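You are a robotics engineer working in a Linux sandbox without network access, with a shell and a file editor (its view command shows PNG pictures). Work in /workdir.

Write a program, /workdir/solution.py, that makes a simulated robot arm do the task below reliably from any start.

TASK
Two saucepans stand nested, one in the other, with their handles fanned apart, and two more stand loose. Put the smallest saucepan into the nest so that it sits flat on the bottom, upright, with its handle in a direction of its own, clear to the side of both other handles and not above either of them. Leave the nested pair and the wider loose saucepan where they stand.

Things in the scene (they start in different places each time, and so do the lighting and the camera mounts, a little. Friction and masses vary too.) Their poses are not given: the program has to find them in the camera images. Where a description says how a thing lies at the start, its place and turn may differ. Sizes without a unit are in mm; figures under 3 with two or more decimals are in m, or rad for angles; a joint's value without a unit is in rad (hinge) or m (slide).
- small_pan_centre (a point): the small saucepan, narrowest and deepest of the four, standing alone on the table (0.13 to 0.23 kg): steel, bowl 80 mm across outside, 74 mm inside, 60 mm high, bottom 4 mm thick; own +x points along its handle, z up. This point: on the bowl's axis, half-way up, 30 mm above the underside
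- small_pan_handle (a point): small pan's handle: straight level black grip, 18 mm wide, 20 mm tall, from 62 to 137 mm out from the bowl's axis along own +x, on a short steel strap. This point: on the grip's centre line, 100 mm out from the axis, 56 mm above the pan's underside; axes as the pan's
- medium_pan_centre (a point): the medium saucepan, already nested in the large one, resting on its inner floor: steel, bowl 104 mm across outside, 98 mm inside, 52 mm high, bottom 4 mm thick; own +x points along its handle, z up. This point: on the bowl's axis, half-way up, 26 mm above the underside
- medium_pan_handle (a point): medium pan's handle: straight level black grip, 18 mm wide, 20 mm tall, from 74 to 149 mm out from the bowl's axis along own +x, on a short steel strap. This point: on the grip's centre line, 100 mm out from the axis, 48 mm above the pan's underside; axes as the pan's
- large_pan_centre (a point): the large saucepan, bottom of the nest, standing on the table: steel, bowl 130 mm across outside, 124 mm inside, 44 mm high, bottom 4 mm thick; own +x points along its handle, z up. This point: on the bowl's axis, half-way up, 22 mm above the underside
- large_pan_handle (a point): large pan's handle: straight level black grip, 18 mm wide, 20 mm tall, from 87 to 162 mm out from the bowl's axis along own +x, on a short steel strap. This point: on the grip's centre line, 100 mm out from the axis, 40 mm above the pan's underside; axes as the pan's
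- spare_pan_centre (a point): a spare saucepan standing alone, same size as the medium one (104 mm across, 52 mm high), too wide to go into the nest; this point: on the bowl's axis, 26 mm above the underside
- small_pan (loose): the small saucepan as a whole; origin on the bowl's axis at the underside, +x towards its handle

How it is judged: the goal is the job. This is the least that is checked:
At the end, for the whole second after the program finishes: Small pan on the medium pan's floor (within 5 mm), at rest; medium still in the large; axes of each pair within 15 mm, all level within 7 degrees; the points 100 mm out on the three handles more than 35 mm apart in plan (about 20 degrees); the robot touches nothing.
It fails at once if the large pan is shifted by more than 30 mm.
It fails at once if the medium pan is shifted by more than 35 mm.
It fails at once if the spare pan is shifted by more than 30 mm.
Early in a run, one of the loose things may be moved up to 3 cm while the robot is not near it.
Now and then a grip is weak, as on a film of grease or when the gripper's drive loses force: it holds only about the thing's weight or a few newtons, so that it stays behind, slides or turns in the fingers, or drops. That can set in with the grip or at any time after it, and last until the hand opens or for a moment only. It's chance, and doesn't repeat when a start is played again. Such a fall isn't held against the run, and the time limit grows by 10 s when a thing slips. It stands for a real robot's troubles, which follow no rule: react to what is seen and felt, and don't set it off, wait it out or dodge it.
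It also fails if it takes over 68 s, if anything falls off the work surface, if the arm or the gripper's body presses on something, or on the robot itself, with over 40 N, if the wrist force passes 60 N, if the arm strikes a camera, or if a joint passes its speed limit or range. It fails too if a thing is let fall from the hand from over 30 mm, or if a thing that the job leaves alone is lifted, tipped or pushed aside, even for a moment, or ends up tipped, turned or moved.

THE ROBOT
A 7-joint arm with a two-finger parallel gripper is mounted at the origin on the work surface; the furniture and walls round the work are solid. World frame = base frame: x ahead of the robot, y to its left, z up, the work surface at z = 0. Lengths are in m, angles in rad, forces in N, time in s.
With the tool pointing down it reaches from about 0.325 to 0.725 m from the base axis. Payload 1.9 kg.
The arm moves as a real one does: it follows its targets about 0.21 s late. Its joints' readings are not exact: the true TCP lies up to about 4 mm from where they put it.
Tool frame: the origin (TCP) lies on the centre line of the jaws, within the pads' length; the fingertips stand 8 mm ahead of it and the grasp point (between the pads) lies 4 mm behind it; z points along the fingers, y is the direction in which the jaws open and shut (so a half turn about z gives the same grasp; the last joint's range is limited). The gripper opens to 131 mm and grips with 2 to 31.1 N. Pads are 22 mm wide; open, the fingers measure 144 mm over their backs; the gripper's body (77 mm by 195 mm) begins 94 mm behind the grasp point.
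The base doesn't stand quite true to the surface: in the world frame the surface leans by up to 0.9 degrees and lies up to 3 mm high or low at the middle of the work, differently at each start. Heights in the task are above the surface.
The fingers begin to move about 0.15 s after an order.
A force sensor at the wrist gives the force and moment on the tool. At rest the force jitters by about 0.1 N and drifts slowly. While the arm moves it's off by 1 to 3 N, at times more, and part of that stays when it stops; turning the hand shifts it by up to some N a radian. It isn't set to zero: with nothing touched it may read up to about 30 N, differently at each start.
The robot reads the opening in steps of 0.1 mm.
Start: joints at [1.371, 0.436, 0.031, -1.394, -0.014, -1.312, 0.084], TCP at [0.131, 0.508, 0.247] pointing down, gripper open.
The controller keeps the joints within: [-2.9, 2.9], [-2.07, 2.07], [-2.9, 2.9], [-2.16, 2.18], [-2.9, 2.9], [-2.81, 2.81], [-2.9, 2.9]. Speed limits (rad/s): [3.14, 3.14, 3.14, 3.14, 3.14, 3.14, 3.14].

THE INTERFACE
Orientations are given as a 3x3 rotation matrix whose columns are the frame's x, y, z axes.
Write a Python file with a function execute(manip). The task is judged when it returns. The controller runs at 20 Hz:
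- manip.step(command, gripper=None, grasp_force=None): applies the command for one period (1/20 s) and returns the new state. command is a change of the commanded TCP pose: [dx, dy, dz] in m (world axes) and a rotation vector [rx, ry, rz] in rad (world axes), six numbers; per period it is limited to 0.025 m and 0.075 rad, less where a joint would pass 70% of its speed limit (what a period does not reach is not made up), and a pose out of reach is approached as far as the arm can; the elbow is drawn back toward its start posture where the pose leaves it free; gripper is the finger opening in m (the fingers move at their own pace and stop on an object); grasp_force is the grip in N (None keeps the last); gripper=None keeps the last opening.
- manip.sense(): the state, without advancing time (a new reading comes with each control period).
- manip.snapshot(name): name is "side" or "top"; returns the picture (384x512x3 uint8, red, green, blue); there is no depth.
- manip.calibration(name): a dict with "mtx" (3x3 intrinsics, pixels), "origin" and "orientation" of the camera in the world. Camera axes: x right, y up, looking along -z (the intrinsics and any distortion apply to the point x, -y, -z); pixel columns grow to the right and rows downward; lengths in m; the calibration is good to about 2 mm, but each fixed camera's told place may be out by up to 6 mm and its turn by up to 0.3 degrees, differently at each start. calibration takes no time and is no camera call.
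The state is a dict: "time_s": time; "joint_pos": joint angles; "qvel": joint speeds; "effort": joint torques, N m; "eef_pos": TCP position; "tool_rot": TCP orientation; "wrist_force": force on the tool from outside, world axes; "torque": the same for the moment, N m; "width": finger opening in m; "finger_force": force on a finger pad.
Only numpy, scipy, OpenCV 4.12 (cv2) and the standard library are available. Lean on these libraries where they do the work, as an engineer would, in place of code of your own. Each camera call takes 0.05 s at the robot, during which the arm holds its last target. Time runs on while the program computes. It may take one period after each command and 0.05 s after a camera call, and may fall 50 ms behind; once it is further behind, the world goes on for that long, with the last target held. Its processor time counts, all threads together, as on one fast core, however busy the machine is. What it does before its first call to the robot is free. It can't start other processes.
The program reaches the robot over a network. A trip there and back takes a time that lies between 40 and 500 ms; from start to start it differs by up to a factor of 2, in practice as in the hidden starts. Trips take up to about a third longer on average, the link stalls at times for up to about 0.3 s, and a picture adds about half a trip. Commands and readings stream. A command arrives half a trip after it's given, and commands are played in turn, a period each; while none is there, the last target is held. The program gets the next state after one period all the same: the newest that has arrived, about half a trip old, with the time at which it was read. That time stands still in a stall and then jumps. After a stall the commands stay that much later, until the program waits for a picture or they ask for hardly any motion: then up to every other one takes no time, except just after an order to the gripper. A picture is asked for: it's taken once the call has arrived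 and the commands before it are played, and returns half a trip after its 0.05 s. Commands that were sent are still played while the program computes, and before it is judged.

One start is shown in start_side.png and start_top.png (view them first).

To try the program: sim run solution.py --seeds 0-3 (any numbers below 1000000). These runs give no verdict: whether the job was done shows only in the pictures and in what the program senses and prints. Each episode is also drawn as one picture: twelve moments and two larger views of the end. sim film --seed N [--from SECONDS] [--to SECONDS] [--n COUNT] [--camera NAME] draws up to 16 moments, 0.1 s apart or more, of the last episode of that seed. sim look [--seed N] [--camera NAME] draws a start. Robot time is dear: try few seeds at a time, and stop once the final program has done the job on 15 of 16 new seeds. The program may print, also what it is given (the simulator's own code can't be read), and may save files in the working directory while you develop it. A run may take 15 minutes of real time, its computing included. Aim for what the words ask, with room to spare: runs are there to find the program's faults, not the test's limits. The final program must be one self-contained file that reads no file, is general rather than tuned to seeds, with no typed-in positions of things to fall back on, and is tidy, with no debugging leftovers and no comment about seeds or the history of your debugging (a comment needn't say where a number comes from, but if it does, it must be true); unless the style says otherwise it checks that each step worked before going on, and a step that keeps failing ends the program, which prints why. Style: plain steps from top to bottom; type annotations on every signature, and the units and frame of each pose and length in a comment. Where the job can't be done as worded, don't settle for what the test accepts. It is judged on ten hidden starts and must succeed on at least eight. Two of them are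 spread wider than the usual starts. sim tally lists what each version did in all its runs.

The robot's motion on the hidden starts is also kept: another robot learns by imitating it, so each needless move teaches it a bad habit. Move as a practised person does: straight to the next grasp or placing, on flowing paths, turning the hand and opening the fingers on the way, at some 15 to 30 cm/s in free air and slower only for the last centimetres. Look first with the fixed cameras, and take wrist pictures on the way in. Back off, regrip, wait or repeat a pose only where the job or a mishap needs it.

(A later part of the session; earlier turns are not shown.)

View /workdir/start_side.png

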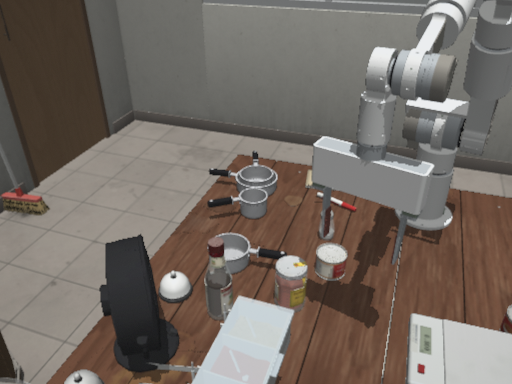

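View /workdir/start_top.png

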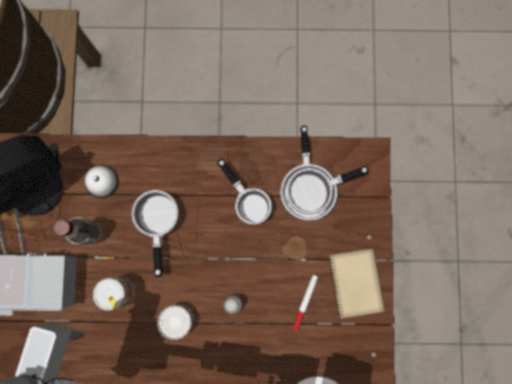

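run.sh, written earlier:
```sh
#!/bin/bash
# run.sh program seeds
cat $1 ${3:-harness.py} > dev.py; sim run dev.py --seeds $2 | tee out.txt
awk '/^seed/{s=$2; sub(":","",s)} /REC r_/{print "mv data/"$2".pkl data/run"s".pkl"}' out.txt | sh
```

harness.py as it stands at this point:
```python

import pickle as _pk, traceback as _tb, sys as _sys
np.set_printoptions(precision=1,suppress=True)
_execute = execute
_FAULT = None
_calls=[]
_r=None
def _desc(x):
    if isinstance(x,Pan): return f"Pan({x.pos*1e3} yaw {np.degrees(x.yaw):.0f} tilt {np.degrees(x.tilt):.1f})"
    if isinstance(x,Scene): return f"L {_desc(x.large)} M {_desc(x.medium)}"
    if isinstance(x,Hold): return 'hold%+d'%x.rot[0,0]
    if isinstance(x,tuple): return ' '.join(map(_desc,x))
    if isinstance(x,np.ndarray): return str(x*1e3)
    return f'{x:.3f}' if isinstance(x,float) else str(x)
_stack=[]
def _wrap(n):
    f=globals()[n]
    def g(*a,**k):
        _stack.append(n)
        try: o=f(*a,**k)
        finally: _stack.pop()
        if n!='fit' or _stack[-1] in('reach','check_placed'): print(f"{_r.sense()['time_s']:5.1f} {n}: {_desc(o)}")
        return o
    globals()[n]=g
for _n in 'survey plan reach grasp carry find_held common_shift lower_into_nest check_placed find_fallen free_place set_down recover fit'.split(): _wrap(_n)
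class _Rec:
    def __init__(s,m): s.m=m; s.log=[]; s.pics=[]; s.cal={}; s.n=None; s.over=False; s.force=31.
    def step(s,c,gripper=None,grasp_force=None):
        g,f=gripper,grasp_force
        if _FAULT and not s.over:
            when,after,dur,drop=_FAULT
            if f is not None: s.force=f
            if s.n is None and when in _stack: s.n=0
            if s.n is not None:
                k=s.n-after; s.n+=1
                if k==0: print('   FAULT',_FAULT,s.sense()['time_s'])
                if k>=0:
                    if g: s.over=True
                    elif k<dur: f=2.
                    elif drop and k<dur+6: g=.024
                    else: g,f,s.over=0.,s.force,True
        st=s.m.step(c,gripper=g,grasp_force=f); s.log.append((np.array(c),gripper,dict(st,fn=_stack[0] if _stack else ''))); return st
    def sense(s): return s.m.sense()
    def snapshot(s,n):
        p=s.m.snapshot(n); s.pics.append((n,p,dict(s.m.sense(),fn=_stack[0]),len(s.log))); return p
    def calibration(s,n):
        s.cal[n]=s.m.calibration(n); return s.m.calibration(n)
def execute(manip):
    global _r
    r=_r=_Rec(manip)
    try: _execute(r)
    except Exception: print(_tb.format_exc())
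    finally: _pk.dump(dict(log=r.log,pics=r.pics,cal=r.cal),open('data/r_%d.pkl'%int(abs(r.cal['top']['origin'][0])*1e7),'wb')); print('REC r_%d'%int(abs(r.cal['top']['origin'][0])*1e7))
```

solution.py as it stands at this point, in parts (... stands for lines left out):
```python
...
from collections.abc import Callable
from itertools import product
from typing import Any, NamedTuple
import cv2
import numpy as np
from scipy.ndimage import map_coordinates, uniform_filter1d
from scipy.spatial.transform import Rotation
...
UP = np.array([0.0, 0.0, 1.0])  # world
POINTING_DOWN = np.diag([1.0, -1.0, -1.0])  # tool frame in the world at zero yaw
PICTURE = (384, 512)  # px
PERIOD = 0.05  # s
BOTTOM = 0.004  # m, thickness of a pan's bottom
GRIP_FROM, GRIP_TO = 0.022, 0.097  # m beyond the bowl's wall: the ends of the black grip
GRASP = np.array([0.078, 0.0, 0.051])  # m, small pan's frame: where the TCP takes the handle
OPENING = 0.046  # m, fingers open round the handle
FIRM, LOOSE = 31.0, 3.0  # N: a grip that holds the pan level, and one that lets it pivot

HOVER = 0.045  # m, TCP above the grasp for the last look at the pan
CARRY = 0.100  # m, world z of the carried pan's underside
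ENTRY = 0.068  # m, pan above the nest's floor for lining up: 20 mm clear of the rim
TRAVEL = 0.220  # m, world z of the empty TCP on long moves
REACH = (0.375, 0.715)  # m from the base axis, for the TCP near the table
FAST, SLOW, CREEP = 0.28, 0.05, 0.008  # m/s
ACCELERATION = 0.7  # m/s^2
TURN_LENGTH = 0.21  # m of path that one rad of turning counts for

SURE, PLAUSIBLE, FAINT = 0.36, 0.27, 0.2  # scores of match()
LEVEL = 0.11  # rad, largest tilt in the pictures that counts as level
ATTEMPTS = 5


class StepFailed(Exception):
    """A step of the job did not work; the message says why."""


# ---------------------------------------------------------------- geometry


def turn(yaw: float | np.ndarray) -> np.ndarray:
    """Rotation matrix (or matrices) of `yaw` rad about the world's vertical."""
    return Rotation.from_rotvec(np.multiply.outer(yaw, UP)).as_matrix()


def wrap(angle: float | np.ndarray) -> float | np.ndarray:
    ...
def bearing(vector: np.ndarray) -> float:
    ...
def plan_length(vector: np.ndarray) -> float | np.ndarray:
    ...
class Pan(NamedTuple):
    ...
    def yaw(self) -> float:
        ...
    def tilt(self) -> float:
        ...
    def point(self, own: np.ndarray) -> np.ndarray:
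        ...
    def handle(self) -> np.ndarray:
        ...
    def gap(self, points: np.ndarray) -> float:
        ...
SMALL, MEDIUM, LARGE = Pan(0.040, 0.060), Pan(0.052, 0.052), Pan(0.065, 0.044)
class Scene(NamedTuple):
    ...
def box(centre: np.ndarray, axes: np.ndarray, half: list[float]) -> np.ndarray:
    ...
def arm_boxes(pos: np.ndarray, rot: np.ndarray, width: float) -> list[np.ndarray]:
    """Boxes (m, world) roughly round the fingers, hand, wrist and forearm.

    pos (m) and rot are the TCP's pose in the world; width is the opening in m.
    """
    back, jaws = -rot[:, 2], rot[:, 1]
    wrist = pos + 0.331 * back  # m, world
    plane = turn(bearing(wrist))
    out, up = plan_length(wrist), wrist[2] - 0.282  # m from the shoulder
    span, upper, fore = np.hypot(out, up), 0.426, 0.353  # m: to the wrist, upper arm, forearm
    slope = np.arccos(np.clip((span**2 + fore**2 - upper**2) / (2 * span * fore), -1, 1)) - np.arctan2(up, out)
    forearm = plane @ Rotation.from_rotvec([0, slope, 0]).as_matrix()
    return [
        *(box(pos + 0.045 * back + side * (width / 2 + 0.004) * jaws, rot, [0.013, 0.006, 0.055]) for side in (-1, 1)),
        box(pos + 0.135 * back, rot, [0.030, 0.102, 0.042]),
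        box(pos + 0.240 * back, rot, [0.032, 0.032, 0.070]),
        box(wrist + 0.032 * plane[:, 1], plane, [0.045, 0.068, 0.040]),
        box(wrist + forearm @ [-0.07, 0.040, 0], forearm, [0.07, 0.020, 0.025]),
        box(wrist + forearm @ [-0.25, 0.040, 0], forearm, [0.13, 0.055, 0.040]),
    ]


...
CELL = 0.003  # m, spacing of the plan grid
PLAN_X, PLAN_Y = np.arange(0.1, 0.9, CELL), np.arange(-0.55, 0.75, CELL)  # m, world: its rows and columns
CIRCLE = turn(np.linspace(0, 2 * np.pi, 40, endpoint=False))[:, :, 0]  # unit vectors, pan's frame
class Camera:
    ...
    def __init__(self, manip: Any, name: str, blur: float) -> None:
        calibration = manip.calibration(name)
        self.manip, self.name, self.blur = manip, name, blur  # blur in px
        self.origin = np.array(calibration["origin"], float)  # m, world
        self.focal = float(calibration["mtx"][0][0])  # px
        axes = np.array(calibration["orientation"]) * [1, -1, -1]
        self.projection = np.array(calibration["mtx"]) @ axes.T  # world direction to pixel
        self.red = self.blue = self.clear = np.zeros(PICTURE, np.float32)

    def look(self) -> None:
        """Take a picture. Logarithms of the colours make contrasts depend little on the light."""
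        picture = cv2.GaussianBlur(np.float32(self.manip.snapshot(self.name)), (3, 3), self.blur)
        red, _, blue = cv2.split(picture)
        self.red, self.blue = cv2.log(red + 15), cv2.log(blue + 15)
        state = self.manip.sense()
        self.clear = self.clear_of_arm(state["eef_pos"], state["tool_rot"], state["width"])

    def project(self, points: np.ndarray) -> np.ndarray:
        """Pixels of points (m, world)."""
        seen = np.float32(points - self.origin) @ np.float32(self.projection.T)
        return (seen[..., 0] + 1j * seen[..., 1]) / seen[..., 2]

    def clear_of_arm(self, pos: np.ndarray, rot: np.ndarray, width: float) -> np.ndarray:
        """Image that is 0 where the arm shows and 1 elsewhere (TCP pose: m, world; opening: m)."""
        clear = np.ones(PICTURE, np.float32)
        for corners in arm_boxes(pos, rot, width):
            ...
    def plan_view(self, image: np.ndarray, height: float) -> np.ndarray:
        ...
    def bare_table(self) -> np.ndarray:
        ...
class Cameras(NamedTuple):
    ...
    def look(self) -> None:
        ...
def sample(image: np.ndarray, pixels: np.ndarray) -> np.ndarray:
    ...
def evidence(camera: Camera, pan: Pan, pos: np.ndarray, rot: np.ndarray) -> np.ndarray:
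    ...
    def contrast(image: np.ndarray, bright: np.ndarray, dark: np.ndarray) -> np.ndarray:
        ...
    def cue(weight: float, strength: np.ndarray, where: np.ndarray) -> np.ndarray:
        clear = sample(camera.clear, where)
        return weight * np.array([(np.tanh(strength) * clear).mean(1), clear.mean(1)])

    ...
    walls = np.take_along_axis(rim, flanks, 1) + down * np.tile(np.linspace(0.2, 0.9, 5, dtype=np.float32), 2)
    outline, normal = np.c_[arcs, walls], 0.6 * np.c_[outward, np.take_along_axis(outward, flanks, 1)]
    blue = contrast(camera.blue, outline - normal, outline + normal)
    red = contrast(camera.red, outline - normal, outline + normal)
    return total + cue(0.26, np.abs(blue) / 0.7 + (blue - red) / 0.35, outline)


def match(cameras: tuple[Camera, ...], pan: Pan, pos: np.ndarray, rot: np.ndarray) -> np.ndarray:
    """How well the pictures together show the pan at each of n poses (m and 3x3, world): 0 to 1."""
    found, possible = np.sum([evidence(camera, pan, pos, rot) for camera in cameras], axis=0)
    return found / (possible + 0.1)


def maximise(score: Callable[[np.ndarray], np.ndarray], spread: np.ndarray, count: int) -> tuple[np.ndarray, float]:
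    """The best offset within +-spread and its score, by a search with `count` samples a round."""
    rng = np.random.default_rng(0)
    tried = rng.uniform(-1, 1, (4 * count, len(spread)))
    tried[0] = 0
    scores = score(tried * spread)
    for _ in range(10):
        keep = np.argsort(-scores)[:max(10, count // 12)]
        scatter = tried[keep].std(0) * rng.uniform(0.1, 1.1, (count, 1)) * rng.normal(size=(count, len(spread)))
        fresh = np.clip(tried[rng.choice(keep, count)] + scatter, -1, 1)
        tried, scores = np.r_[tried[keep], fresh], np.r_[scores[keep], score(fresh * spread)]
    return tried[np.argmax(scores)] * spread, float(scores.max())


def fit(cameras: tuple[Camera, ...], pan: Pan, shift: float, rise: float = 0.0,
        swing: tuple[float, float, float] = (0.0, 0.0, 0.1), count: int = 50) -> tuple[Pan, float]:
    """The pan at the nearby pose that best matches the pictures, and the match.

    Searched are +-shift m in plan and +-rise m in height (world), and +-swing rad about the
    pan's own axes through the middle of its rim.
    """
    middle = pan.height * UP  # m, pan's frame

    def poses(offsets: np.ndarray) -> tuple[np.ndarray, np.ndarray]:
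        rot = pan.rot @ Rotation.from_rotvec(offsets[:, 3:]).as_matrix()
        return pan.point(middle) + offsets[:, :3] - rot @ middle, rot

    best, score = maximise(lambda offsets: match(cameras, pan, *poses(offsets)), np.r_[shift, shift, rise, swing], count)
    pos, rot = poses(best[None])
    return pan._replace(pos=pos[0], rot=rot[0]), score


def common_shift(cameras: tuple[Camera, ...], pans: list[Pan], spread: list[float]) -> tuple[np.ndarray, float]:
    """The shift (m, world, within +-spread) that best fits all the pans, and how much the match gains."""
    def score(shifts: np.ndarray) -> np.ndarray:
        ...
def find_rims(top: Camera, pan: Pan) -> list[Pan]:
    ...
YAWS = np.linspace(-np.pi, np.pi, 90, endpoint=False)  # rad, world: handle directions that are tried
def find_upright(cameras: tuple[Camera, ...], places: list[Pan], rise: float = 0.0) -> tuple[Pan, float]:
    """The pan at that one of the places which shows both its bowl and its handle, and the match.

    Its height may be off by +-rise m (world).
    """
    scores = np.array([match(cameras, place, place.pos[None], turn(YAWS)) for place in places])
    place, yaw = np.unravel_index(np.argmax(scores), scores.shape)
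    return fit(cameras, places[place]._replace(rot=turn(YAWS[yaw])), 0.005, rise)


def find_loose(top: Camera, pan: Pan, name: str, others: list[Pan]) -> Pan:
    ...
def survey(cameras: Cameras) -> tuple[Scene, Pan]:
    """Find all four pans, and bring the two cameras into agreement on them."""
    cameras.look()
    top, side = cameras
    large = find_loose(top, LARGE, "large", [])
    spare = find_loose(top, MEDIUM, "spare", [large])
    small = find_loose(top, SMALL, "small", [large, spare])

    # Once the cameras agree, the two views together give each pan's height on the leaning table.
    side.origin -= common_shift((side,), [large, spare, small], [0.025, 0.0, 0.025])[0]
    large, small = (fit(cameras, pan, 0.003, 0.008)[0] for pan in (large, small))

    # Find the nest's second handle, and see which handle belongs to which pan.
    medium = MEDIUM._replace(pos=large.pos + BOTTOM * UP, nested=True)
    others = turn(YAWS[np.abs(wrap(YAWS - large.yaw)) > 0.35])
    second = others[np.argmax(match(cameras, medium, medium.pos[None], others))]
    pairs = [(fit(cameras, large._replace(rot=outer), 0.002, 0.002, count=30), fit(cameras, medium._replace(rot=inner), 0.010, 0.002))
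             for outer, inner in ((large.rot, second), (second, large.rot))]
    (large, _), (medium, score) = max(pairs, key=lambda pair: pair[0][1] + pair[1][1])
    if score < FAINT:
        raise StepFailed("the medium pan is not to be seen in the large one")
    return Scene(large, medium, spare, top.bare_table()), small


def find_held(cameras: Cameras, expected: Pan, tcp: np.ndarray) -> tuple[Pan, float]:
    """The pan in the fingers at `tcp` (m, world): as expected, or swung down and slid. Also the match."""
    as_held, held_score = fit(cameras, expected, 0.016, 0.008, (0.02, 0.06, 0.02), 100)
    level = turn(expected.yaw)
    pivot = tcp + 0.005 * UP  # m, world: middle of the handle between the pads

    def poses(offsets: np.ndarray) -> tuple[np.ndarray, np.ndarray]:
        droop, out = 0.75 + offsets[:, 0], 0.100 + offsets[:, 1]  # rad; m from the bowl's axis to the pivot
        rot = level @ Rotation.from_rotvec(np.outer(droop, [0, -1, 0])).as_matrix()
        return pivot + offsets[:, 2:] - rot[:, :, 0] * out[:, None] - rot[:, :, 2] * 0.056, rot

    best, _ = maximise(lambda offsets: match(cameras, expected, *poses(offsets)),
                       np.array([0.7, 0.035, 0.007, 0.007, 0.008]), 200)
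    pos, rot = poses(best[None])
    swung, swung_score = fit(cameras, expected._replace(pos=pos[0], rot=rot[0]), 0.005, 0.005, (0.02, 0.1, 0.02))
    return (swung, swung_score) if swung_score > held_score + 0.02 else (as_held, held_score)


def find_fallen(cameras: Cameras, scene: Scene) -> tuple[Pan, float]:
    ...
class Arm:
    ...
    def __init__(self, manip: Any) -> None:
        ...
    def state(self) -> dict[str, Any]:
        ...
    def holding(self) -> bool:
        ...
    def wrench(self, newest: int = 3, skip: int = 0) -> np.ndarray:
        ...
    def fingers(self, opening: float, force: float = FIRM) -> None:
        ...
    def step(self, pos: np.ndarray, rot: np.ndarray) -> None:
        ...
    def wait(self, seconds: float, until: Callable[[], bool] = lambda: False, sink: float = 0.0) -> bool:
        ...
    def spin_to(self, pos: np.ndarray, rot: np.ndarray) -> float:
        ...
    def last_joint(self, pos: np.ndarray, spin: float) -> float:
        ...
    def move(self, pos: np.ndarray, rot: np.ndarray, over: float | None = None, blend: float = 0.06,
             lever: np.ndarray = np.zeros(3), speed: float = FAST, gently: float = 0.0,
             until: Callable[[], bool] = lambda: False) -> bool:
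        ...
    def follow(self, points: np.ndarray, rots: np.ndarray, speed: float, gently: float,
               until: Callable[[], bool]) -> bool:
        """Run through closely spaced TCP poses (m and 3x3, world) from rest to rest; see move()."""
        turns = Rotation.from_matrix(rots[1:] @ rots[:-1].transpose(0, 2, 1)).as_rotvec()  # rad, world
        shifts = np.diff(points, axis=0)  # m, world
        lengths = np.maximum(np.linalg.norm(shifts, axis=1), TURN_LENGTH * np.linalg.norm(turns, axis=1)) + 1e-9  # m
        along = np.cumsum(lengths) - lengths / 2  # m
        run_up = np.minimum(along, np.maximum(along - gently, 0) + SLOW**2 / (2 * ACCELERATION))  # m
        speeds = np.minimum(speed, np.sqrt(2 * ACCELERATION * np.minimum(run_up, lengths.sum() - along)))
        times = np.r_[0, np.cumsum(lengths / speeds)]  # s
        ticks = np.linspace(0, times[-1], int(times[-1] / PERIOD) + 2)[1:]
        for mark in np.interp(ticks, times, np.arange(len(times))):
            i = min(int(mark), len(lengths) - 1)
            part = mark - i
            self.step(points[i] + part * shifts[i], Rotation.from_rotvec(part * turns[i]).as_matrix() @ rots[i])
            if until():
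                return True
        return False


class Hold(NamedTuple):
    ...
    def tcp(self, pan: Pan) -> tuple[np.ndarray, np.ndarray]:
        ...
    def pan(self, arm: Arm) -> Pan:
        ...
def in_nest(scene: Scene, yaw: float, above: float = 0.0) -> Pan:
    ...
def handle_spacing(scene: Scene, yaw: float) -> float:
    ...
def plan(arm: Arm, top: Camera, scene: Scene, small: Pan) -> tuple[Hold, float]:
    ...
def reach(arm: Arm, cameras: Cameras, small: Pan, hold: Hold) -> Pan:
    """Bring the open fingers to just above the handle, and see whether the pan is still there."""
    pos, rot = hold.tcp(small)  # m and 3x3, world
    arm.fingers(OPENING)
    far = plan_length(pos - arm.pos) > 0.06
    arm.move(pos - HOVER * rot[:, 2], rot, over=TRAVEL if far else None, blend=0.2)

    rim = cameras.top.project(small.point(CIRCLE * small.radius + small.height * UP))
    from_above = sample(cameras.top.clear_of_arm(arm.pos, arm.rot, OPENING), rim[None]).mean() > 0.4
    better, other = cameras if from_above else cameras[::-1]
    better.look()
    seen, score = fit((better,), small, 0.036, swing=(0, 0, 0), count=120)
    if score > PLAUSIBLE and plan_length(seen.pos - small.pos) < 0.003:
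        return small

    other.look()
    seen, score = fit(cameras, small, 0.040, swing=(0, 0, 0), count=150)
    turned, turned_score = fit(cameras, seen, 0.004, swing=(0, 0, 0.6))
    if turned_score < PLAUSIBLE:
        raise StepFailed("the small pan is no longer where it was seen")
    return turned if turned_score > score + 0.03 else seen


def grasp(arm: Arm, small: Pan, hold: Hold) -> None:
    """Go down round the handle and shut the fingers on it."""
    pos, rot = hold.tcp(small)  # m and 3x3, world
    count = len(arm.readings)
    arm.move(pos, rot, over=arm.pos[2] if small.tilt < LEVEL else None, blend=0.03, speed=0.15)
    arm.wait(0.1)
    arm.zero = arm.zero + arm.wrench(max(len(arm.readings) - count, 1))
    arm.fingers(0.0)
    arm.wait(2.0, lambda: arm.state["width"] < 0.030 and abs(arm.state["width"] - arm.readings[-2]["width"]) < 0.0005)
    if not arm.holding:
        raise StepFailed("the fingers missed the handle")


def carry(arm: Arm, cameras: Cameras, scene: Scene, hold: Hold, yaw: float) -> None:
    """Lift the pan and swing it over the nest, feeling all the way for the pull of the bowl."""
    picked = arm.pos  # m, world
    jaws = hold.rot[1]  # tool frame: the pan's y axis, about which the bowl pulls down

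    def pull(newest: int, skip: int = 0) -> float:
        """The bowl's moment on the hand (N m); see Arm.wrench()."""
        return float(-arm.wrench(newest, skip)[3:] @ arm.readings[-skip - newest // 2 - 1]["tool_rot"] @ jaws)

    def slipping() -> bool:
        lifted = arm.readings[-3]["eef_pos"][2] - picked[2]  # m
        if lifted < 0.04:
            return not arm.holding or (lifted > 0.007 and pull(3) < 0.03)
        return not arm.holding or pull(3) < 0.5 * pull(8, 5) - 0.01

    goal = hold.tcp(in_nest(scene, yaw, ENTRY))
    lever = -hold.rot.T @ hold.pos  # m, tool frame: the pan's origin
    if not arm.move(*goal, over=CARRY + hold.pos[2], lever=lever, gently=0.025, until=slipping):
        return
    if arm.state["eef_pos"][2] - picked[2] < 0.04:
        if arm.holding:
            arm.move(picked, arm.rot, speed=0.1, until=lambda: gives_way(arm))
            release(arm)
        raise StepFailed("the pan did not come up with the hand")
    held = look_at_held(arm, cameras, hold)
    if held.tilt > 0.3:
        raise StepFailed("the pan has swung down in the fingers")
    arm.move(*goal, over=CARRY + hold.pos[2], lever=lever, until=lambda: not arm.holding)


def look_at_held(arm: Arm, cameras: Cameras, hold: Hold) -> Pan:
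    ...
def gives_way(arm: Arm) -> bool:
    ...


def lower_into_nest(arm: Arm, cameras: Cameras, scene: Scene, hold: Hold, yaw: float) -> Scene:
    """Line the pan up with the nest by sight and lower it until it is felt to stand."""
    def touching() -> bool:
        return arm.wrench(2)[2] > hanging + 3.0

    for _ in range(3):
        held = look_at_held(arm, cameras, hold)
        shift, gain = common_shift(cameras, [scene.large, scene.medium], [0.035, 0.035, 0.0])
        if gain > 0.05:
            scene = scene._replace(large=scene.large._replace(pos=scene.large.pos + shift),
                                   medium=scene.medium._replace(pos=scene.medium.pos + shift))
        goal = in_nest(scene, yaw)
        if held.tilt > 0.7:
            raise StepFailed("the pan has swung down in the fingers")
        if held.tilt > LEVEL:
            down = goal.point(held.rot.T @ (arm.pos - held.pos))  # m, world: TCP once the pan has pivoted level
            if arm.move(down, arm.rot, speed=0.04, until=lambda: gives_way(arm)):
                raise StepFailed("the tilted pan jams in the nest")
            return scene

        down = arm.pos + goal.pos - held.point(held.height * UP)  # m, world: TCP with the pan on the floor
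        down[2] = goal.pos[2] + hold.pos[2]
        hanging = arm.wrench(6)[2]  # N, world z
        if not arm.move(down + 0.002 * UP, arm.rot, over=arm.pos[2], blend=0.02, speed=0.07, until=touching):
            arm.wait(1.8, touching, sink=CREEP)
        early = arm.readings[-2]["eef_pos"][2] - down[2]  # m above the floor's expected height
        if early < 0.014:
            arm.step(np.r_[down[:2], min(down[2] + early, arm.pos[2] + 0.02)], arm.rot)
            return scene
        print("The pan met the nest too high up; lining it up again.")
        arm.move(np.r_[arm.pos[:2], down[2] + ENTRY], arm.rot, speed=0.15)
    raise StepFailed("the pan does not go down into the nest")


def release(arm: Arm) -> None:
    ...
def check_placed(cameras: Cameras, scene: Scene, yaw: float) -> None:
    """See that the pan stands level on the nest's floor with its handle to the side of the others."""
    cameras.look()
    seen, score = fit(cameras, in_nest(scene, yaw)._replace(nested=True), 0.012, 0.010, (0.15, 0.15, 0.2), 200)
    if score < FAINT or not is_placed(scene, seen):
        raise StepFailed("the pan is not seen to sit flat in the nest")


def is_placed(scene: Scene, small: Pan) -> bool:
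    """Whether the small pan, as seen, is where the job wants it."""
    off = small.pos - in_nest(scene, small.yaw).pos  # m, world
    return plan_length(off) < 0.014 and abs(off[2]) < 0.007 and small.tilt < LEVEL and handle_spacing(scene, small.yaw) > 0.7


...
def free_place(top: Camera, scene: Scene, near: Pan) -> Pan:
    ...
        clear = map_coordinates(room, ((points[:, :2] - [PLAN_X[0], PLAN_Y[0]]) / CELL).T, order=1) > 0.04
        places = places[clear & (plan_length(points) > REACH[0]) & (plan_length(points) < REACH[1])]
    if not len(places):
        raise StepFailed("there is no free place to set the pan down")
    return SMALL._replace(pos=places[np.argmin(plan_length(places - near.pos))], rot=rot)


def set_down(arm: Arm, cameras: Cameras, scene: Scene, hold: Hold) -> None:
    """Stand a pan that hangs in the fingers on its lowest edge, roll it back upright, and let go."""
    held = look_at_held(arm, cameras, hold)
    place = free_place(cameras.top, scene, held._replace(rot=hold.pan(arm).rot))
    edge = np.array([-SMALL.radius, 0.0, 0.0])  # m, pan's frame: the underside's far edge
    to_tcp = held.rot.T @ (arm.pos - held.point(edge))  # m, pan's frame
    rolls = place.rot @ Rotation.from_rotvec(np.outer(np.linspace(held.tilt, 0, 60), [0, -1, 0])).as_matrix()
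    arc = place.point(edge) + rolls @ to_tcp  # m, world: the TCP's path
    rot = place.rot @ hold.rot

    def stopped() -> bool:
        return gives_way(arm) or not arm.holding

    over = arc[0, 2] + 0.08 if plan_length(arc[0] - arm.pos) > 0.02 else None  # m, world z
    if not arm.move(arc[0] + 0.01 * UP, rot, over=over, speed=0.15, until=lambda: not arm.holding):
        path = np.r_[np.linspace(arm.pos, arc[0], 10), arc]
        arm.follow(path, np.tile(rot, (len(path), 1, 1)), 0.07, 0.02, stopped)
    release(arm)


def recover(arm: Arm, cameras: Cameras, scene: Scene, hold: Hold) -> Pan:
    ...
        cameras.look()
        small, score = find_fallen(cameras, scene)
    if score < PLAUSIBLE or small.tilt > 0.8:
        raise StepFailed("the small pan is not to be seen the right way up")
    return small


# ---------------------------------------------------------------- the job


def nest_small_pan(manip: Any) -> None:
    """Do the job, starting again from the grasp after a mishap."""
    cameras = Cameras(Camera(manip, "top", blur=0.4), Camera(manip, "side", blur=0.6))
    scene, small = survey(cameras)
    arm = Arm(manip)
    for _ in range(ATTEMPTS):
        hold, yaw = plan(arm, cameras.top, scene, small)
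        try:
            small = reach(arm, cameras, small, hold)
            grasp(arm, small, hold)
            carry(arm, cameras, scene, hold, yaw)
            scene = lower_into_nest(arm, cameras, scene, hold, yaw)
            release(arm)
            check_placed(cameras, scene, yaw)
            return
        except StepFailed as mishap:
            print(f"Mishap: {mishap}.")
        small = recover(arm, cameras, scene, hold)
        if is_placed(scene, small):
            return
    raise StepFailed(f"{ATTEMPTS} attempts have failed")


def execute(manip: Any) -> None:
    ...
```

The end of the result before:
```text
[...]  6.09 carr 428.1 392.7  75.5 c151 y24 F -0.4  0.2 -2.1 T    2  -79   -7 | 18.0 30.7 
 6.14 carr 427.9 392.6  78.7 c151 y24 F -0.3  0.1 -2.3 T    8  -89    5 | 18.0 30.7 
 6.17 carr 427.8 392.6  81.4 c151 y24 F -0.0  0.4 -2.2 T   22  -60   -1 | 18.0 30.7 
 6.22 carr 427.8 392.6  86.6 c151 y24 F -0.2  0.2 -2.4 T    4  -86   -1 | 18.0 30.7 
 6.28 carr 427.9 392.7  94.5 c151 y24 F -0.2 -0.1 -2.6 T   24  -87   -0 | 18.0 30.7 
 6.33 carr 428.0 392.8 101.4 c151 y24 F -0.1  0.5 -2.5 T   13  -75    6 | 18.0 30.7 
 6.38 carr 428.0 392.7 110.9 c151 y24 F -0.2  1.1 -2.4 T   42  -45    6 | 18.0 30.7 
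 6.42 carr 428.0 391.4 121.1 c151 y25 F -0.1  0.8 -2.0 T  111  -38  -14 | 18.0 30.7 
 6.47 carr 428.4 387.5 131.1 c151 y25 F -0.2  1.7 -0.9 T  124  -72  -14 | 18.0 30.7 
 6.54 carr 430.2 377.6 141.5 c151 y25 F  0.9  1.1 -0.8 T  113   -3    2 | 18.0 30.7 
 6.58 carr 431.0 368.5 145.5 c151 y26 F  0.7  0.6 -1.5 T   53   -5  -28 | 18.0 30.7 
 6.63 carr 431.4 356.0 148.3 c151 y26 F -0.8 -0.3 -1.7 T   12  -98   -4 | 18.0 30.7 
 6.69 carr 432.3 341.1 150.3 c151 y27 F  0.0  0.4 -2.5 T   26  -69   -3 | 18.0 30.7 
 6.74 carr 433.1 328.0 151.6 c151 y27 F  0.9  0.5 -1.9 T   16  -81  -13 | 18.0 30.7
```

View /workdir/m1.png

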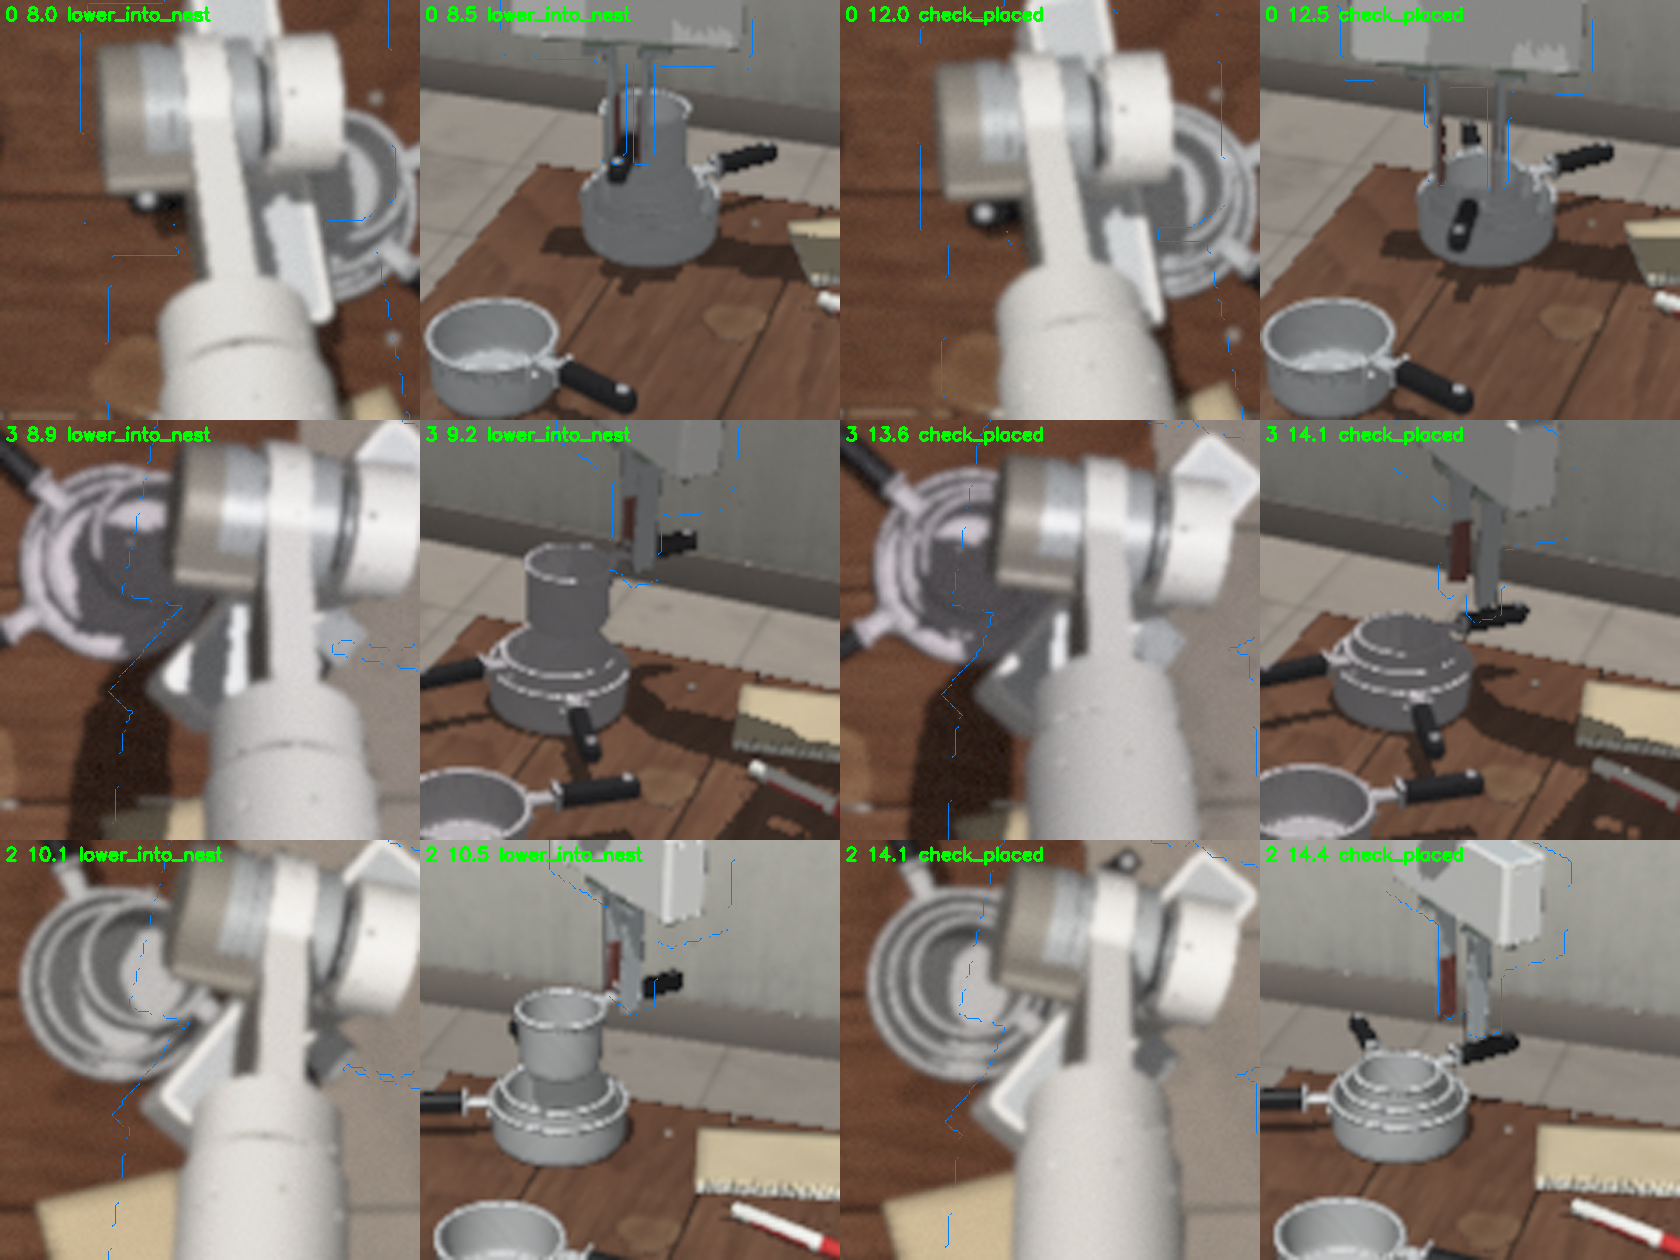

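```bash
cd /workdir; cat > ed.py <<'E'
class Ed:
    def __init__(s,f='solution.py'): s.f=f; s.s=open(f).read()
    def r(s,a,b):
        assert s.s.count(a)==1,(s.s.count(a),a); s.s=s.s.replace(a,b)
    def between(s,a,b,new):
        i=s.s.index(a); j=s.s.index(b,i); s.s=s.s[:i]+new+s.s[j:]
    def save(s): open(s.f,'w').write(s.s)
E
python3 - <<'E'
from ed import Ed
e=Ed()
e.r('[0.030, 0.102, 0.042]','[0.026, 0.098, 0.036]'); e.r('box(pos + 0.135 * back','box(pos + 0.136 * back')
e.r('[0.032, 0.032, 0.070]','[0.026, 0.026, 0.070]'); e.r('[0.045, 0.068, 0.040]','[0.040, 0.060, 0.030]'); e.r('[0.13, 0.055, 0.040]','[0.13, 0.048, 0.030]')
e.r('''        self.red = self.blue = self.clear = np.zeros(PICTURE, np.float32)
''','''        self.red = self.blue = self.clear = self.changed = np.zeros(PICTURE, np.float32)
        self.first: np.ndarray | None = None  # red and blue of the first picture
''')
e.r('''state["tool_rot"], state["width"])

''','''state["tool_rot"], state["width"])
        self.changed = np.ones(PICTURE, np.float32)
        if self.first is None:
            self.first = np.array([self.red, self.blue])

    def keep_changes(self) -> None:
        """Until the next picture, count only what differs from the first one as evidence."""
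        change = cv2.blur(np.abs(self.first - [self.red, self.blue]).max(0), (3, 3))
        self.changed = cv2.dilate(np.float32(change > 0.15), np.ones((3, 3)))

''')
e.r("(np.tanh(strength) * clear)","(np.tanh(strength) * sample(camera.changed, where) * clear)")
e.between('def match(','def maximise(','''def match(cameras: tuple[Camera, ...], pan: Pan, pos: np.ndarray, rot: np.ndarray) -> np.ndarray:
    """Evidence beyond chance for each of n poses (m and 3x3, world); hidden parts count for nothing."""
    found, possible = np.mean([evidence(camera, pan, pos, rot) for camera in cameras], axis=0)
    return found - 0.12 * possible


def confidence(cameras: tuple[Camera, ...], pan: Pan) -> float:
    """How well the pictures show those parts of the pan that the arm doesn't hide: 0 to 1."""
    found, possible = np.sum([evidence(camera, pan, pan.pos[None], pan.rot[None]) for camera in cameras], axis=(0, 2))
    return float(found / (possible + 0.1))


''')
e.r("# scores of match()","# levels of confidence()")
e.r('''    best, score = maximise(lambda offsets: match(cameras, pan, *poses(offsets)), np.r_[shift, shift, rise, swing], count)
    pos, rot = poses(best[None])
    return pan._replace(pos=pos[0], rot=rot[0]), score''','''    best, _ = maximise(lambda offsets: match(cameras, pan, *poses(offsets)), np.r_[shift, shift, rise, swing], count)
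    pos, rot = poses(best[None])
    found = pan._replace(pos=pos[0], rot=rot[0])
    return found, confidence(cameras, found)''')
e.s=e.s.replace("and the match.","and the confidence.").replace("Also the match.","Also the confidence.")
e.r("(fit(cameras, pan, 0.003, 0.008)[0] for pan in (large, small))","(fit(cameras, pan, 0.003, 0.008, (0, 0, 0))[0] for pan in (large, small))")
e.r("ACCELERATION = 0.7","ACCELERATION = 0.7")
e.r('''        run_up = np.minimum(along, np.maximum(along - gently, 0) + SLOW**2 / (2 * ACCELERATION))  # m
        speeds = np.minimum(speed, np.sqrt(2 * ACCELERATION * np.minimum(run_up, lengths.sum() - along)))
''','''        bend = np.linalg.norm(np.gradient(shifts / lengths[:, None], along, axis=0), axis=1)  # 1/m
        limit = np.minimum(np.where(along < gently, SLOW, speed) ** 2, ACCELERATION / (bend + 1e-6))  # (m/s)^2
        gained = 2 * ACCELERATION * along  # (m/s)^2
        speeding = gained + np.minimum.accumulate(np.minimum(limit - gained, 0))
        braking = np.minimum.accumulate(np.minimum(limit + gained, 2 * ACCELERATION * lengths.sum())[::-1])[::-1] - gained
        speeds = np.sqrt(np.maximum(np.minimum(speeding, braking), CREEP**2))  # m/s
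''')
e.r("0.28, 0.05, 0.008","0.28, 0.05, 0.005")
e.r("lifted > 0.007 and pull(3) < 0.03","lifted > 0.003 and pull(3) < 0.025")
e.r("pull(3) < 0.5 * pull(8, 5) - 0.01","pull(4) < 0.25 * pull(10, 5)")
e.r("lever=lever, gently=0.025, until=slipping","blend=0.08, lever=lever, gently=0.03, until=slipping")
e.between("    def touching() -> bool:","    for _ in range(3):",'''    def support() -> float:
        """How hard something pushes the pan up (N, world z)."""
        return arm.wrench(2)[2] - hanging

''')
e.between("        down = arm.pos + goal.pos - held","        early =",'''        rim = held.height * UP  # m, pan's frame
        down = arm.pos + goal.point(rim) - held.point(rim)  # m, world: TCP with the pan on the floor
        hanging = arm.wrench(4)[2]  # N, world z
        if not arm.move(down + 0.001 * UP, arm.rot, over=arm.pos[2], blend=0.02, speed=0.07, until=lambda: support() > 3.0):
            arm.wait(2.5, lambda: support() > 1.2, sink=CREEP)
''')
e.r("min(down[2] + early, arm.pos[2] + 0.02)","min(down[2] + early + 0.001, arm.pos[2] + 0.02)")
e.between("    seen, score = fit(cameras, in_nest(scene, yaw)._re","def is_placed",'''    level, score = fit(cameras, in_nest(scene, yaw)._replace(nested=True), 0.009, 0.003, (0, 0, 0.2), 80)
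    free, free_score = fit(cameras, level, 0.015, 0.020, (0.4, 0.4, 0.2), 150)
    if score < PLAUSIBLE or not is_placed(scene, free if free_score > score + 0.1 else level):
        raise StepFailed("the pan is not seen to sit flat in the nest")


''')
e.between("    better.look()\n","def grasp(",'''    for used, needed in (((better,), SURE), ((better, other), PLAUSIBLE)):
        used[-1].look()
        shifted, score = fit(used, small, 0.036, swing=(0, 0, 0), count=120)
        turned, turned_score = fit(used, shifted, 0.004, swing=(0, 0, 0.6), count=40)
        if max(score, turned_score) > needed:
            return turned if turned_score > score + 0.05 else shifted
    raise StepFailed("the small pan is no longer where it was seen")


''')
e.r('''class StepFailed(Exception):
    """A step of the job did not work; the message says why."""
''','''class StepFailed(Exception):
    """A step of the job did not work; the message says why."""


class LeftBehind(StepFailed):
    """The pan was not picked up, and still stands where it stood."""
''')
e.r('raise StepFailed("the pan did not come up','raise LeftBehind("the pan did not come up')
e.r("def set_down(arm: Arm, cameras: Cameras, scene: Scene, hold: Hold) -> None:","def set_down(arm: Arm, cameras: Cameras, scene: Scene, hold: Hold) -> Pan:")
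e.between("    if not arm.move(arc[0] + 0.01","# ---------------------------------------------------------------- the job",'''    if arm.move(arc[0] + 0.01 * UP, rot, over=over, speed=0.15, until=lambda: not arm.holding):
        raise StepFailed("the pan has dropped")
    path = np.r_[np.linspace(arm.pos, arc[0], 10, endpoint=False), arc]  # m, world
    arm.follow(path, np.tile(rot, (len(path), 1, 1)), 0.07, 0.02, stopped)
    release(arm)
    return place


def recover(arm: Arm, cameras: Cameras, scene: Scene, hold: Hold) -> Pan:
    """Set the pan down if it is still held; if not, get out of the cameras' way and find it."""
    if arm.holding:
        try:
            return set_down(arm, cameras, scene, hold)
        except StepFailed:
            if arm.holding:
                raise
    arm.fingers(OPENING)
    arm.move(*arm.start, over=TRAVEL, blend=0.1)
    arm.wait(0.15)
    cameras.look()
    for camera in cameras:
        camera.keep_changes()
    small, score = find_fallen(cameras, scene)
    if score < PLAUSIBLE or small.tilt > 0.8:
        raise StepFailed("the small pan is not to be seen the right way up")
    return small


''')
e.r('''        except StepFailed as mishap:
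            print(f"Mishap: {mishap}.")
        small = recover(arm, cameras, scene, hold)
        if is_placed(scene, small):
            return
''','''        except StepFailed as mishap:
            print(f"Mishap: {mishap}.")
            if not isinstance(mishap, LeftBehind):
                small = recover(arm, cameras, scene, hold)
            if is_placed(scene, small):
                return
''')
e.save()
E
sed -i 's/survey plan reach grasp carry find_held common_shift lower_into_nest check_placed/survey plan reach grasp carry find_held lower_into_nest check_placed/; s/if n!=.fit. or _stack/if o is not None and n not in("fit","reach","lower_into_nest","recover") or n=="fit" and _stack/' harness.py
./run.sh solution.py 0,4,5,8 | grep -v drawn
```

```text
seed 0: ran (14.51 s, 0.34 s of it while the program computed)
  peaks (forces smoothed over 0.04 s; joint_speed as a share of its limit): {'wrist_N': 8.11, 'joint_speed': 0.28}
  printed:
      1.0 survey: L Pan([501.1 -69.2  -2.2] yaw -65 tilt 0.0) M Pan([503.5 -69.9   0.8] yaw -131 tilt 0.0) Pan([476.9 336.1   1.9] yaw 103 tilt 0.0)
      1.0 plan: hold+1 1.745
      3.4 fit: Pan([477.2 335.4   1.9] yaw 103 tilt 0.0) 0.472
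      3.4 fit: Pan([477.1 335.2   1.9] yaw 104 tilt 0.0) 0.473
      8.8 find_held: Pan([505.2 -67.9  69.4] yaw 99 tilt 3.1) 0.374
     13.0 fit: Pan([505.2 -70.4   6.2] yaw 100 tilt 0.0) 0.350
     13.0 fit: Pan([504.9 -65.9   7.1] yaw 101 tilt 4.7) 0.375
    Done: the small pan sits in the nest.
    REC r_3344940
seed 4: ran (14.37 s, 0.34 s of it while the program computed)
  peaks (forces smoothed over 0.04 s; joint_speed as a share of its limit): {'wrist_N': 9.29, 'joint_speed': 0.26}
  printed:
      0.9 survey: L Pan([440.1 -70.8   1.2] yaw 45 tilt 0.0) M Pan([441.1 -70.7   5.3] yaw -30 tilt 0.0) Pan([496.4 183.4  -0. ] yaw -118 tilt 0.0)
      0.9 plan: hold-1 -2.025
      4.0 fit: Pan([514.3 175.   -0. ] yaw -118 tilt 0.0) 0.609
      4.0 fit: Pan([514.  175.4  -0. ] yaw -116 tilt 0.0) 0.611
      8.9 find_held: Pan([438.5 -67.8  76.3] yaw -117 tilt 1.1) 0.328
     12.9 fit: Pan([440.  -72.2   9.7] yaw -117 tilt 0.0) 0.462
     12.9 fit: Pan([436.7 -74.7   9.9] yaw -121 tilt 3.9) 0.472
    Done: the small pan sits in the nest.
    REC r_3481077
seed 5: ran (15.22 s, 0.35 s of it while the program computed)
  peaks (forces smoothed over 0.04 s; joint_speed as a share of its limit): {'wrist_N': 8.18, 'joint_speed': 0.29}
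  printed:
      1.2 survey: L Pan([554.1 -80.7  -2.3] yaw 41 tilt 0.0) M Pan([552.6 -83.1   0.9] yaw -36 tilt 0.0) Pan([545.6 283.    1. ] yaw 99 tilt 0.0)
      1.2 plan: hold+1 1.885
      4.0 fit: Pan([545.6 283.    1. ] yaw 99 tilt 0.0) 0.507
      4.0 fit: Pan([545.6 282.7   1. ] yaw 105 tilt 0.0) 0.508
      9.3 find_held: Pan([551.3 -82.5  72.4] yaw 108 tilt 0.2) 0.509
     13.7 fit: Pan([553.4 -84.    5.1] yaw 107 tilt 0.0) 0.537
     13.7 fit: Pan([553.5 -83.6   5.8] yaw 107 tilt 0.4) 0.537
    Done: the small pan sits in the nest.
    REC r_3109125
seed 8: ran (15.66 s, 0.35 s of it while the program computed)
  peaks (forces smoothed over 0.04 s; joint_speed as a share of its limit): {'wrist_N': 8.64, 'joint_speed': 0.38}
  printed:
      1.1 survey: L Pan([518.9   8.1  -0. ] yaw -163 tilt 0.0) M Pan([517.1   8.    2.7] yaw 126 tilt 0.0) Pan([402.6 447.5   0.3] yaw -52 tilt 0.0)
      1.1 plan: hold-1 -0.908
      3.8 fit: Pan([417.3 450.4   0.3] yaw -52 tilt 0.0) 0.267
      3.8 fit: Pan([417.4 450.4   0.3] yaw -53 tilt 0.0) 0.270
      4.2 fit: Pan([417.3 450.    0.3] yaw -52 tilt 0.0) 0.319
      4.2 fit: Pan([417.9 450.1   0.3] yaw -53 tilt 0.0) 0.325
      9.9 find_held: Pan([514.9   9.3  73.9] yaw -53 tilt 0.5) 0.359
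     14.2 fit: Pan([517.6   6.    6.8] yaw -53 tilt 0.0) 0.508
     14.2 fit: Pan([517.1   6.4   6.8] yaw -52 tilt 0.5) 0.509
    Done: the small pan sits in the nest.
    REC r_3166130
4 run
```

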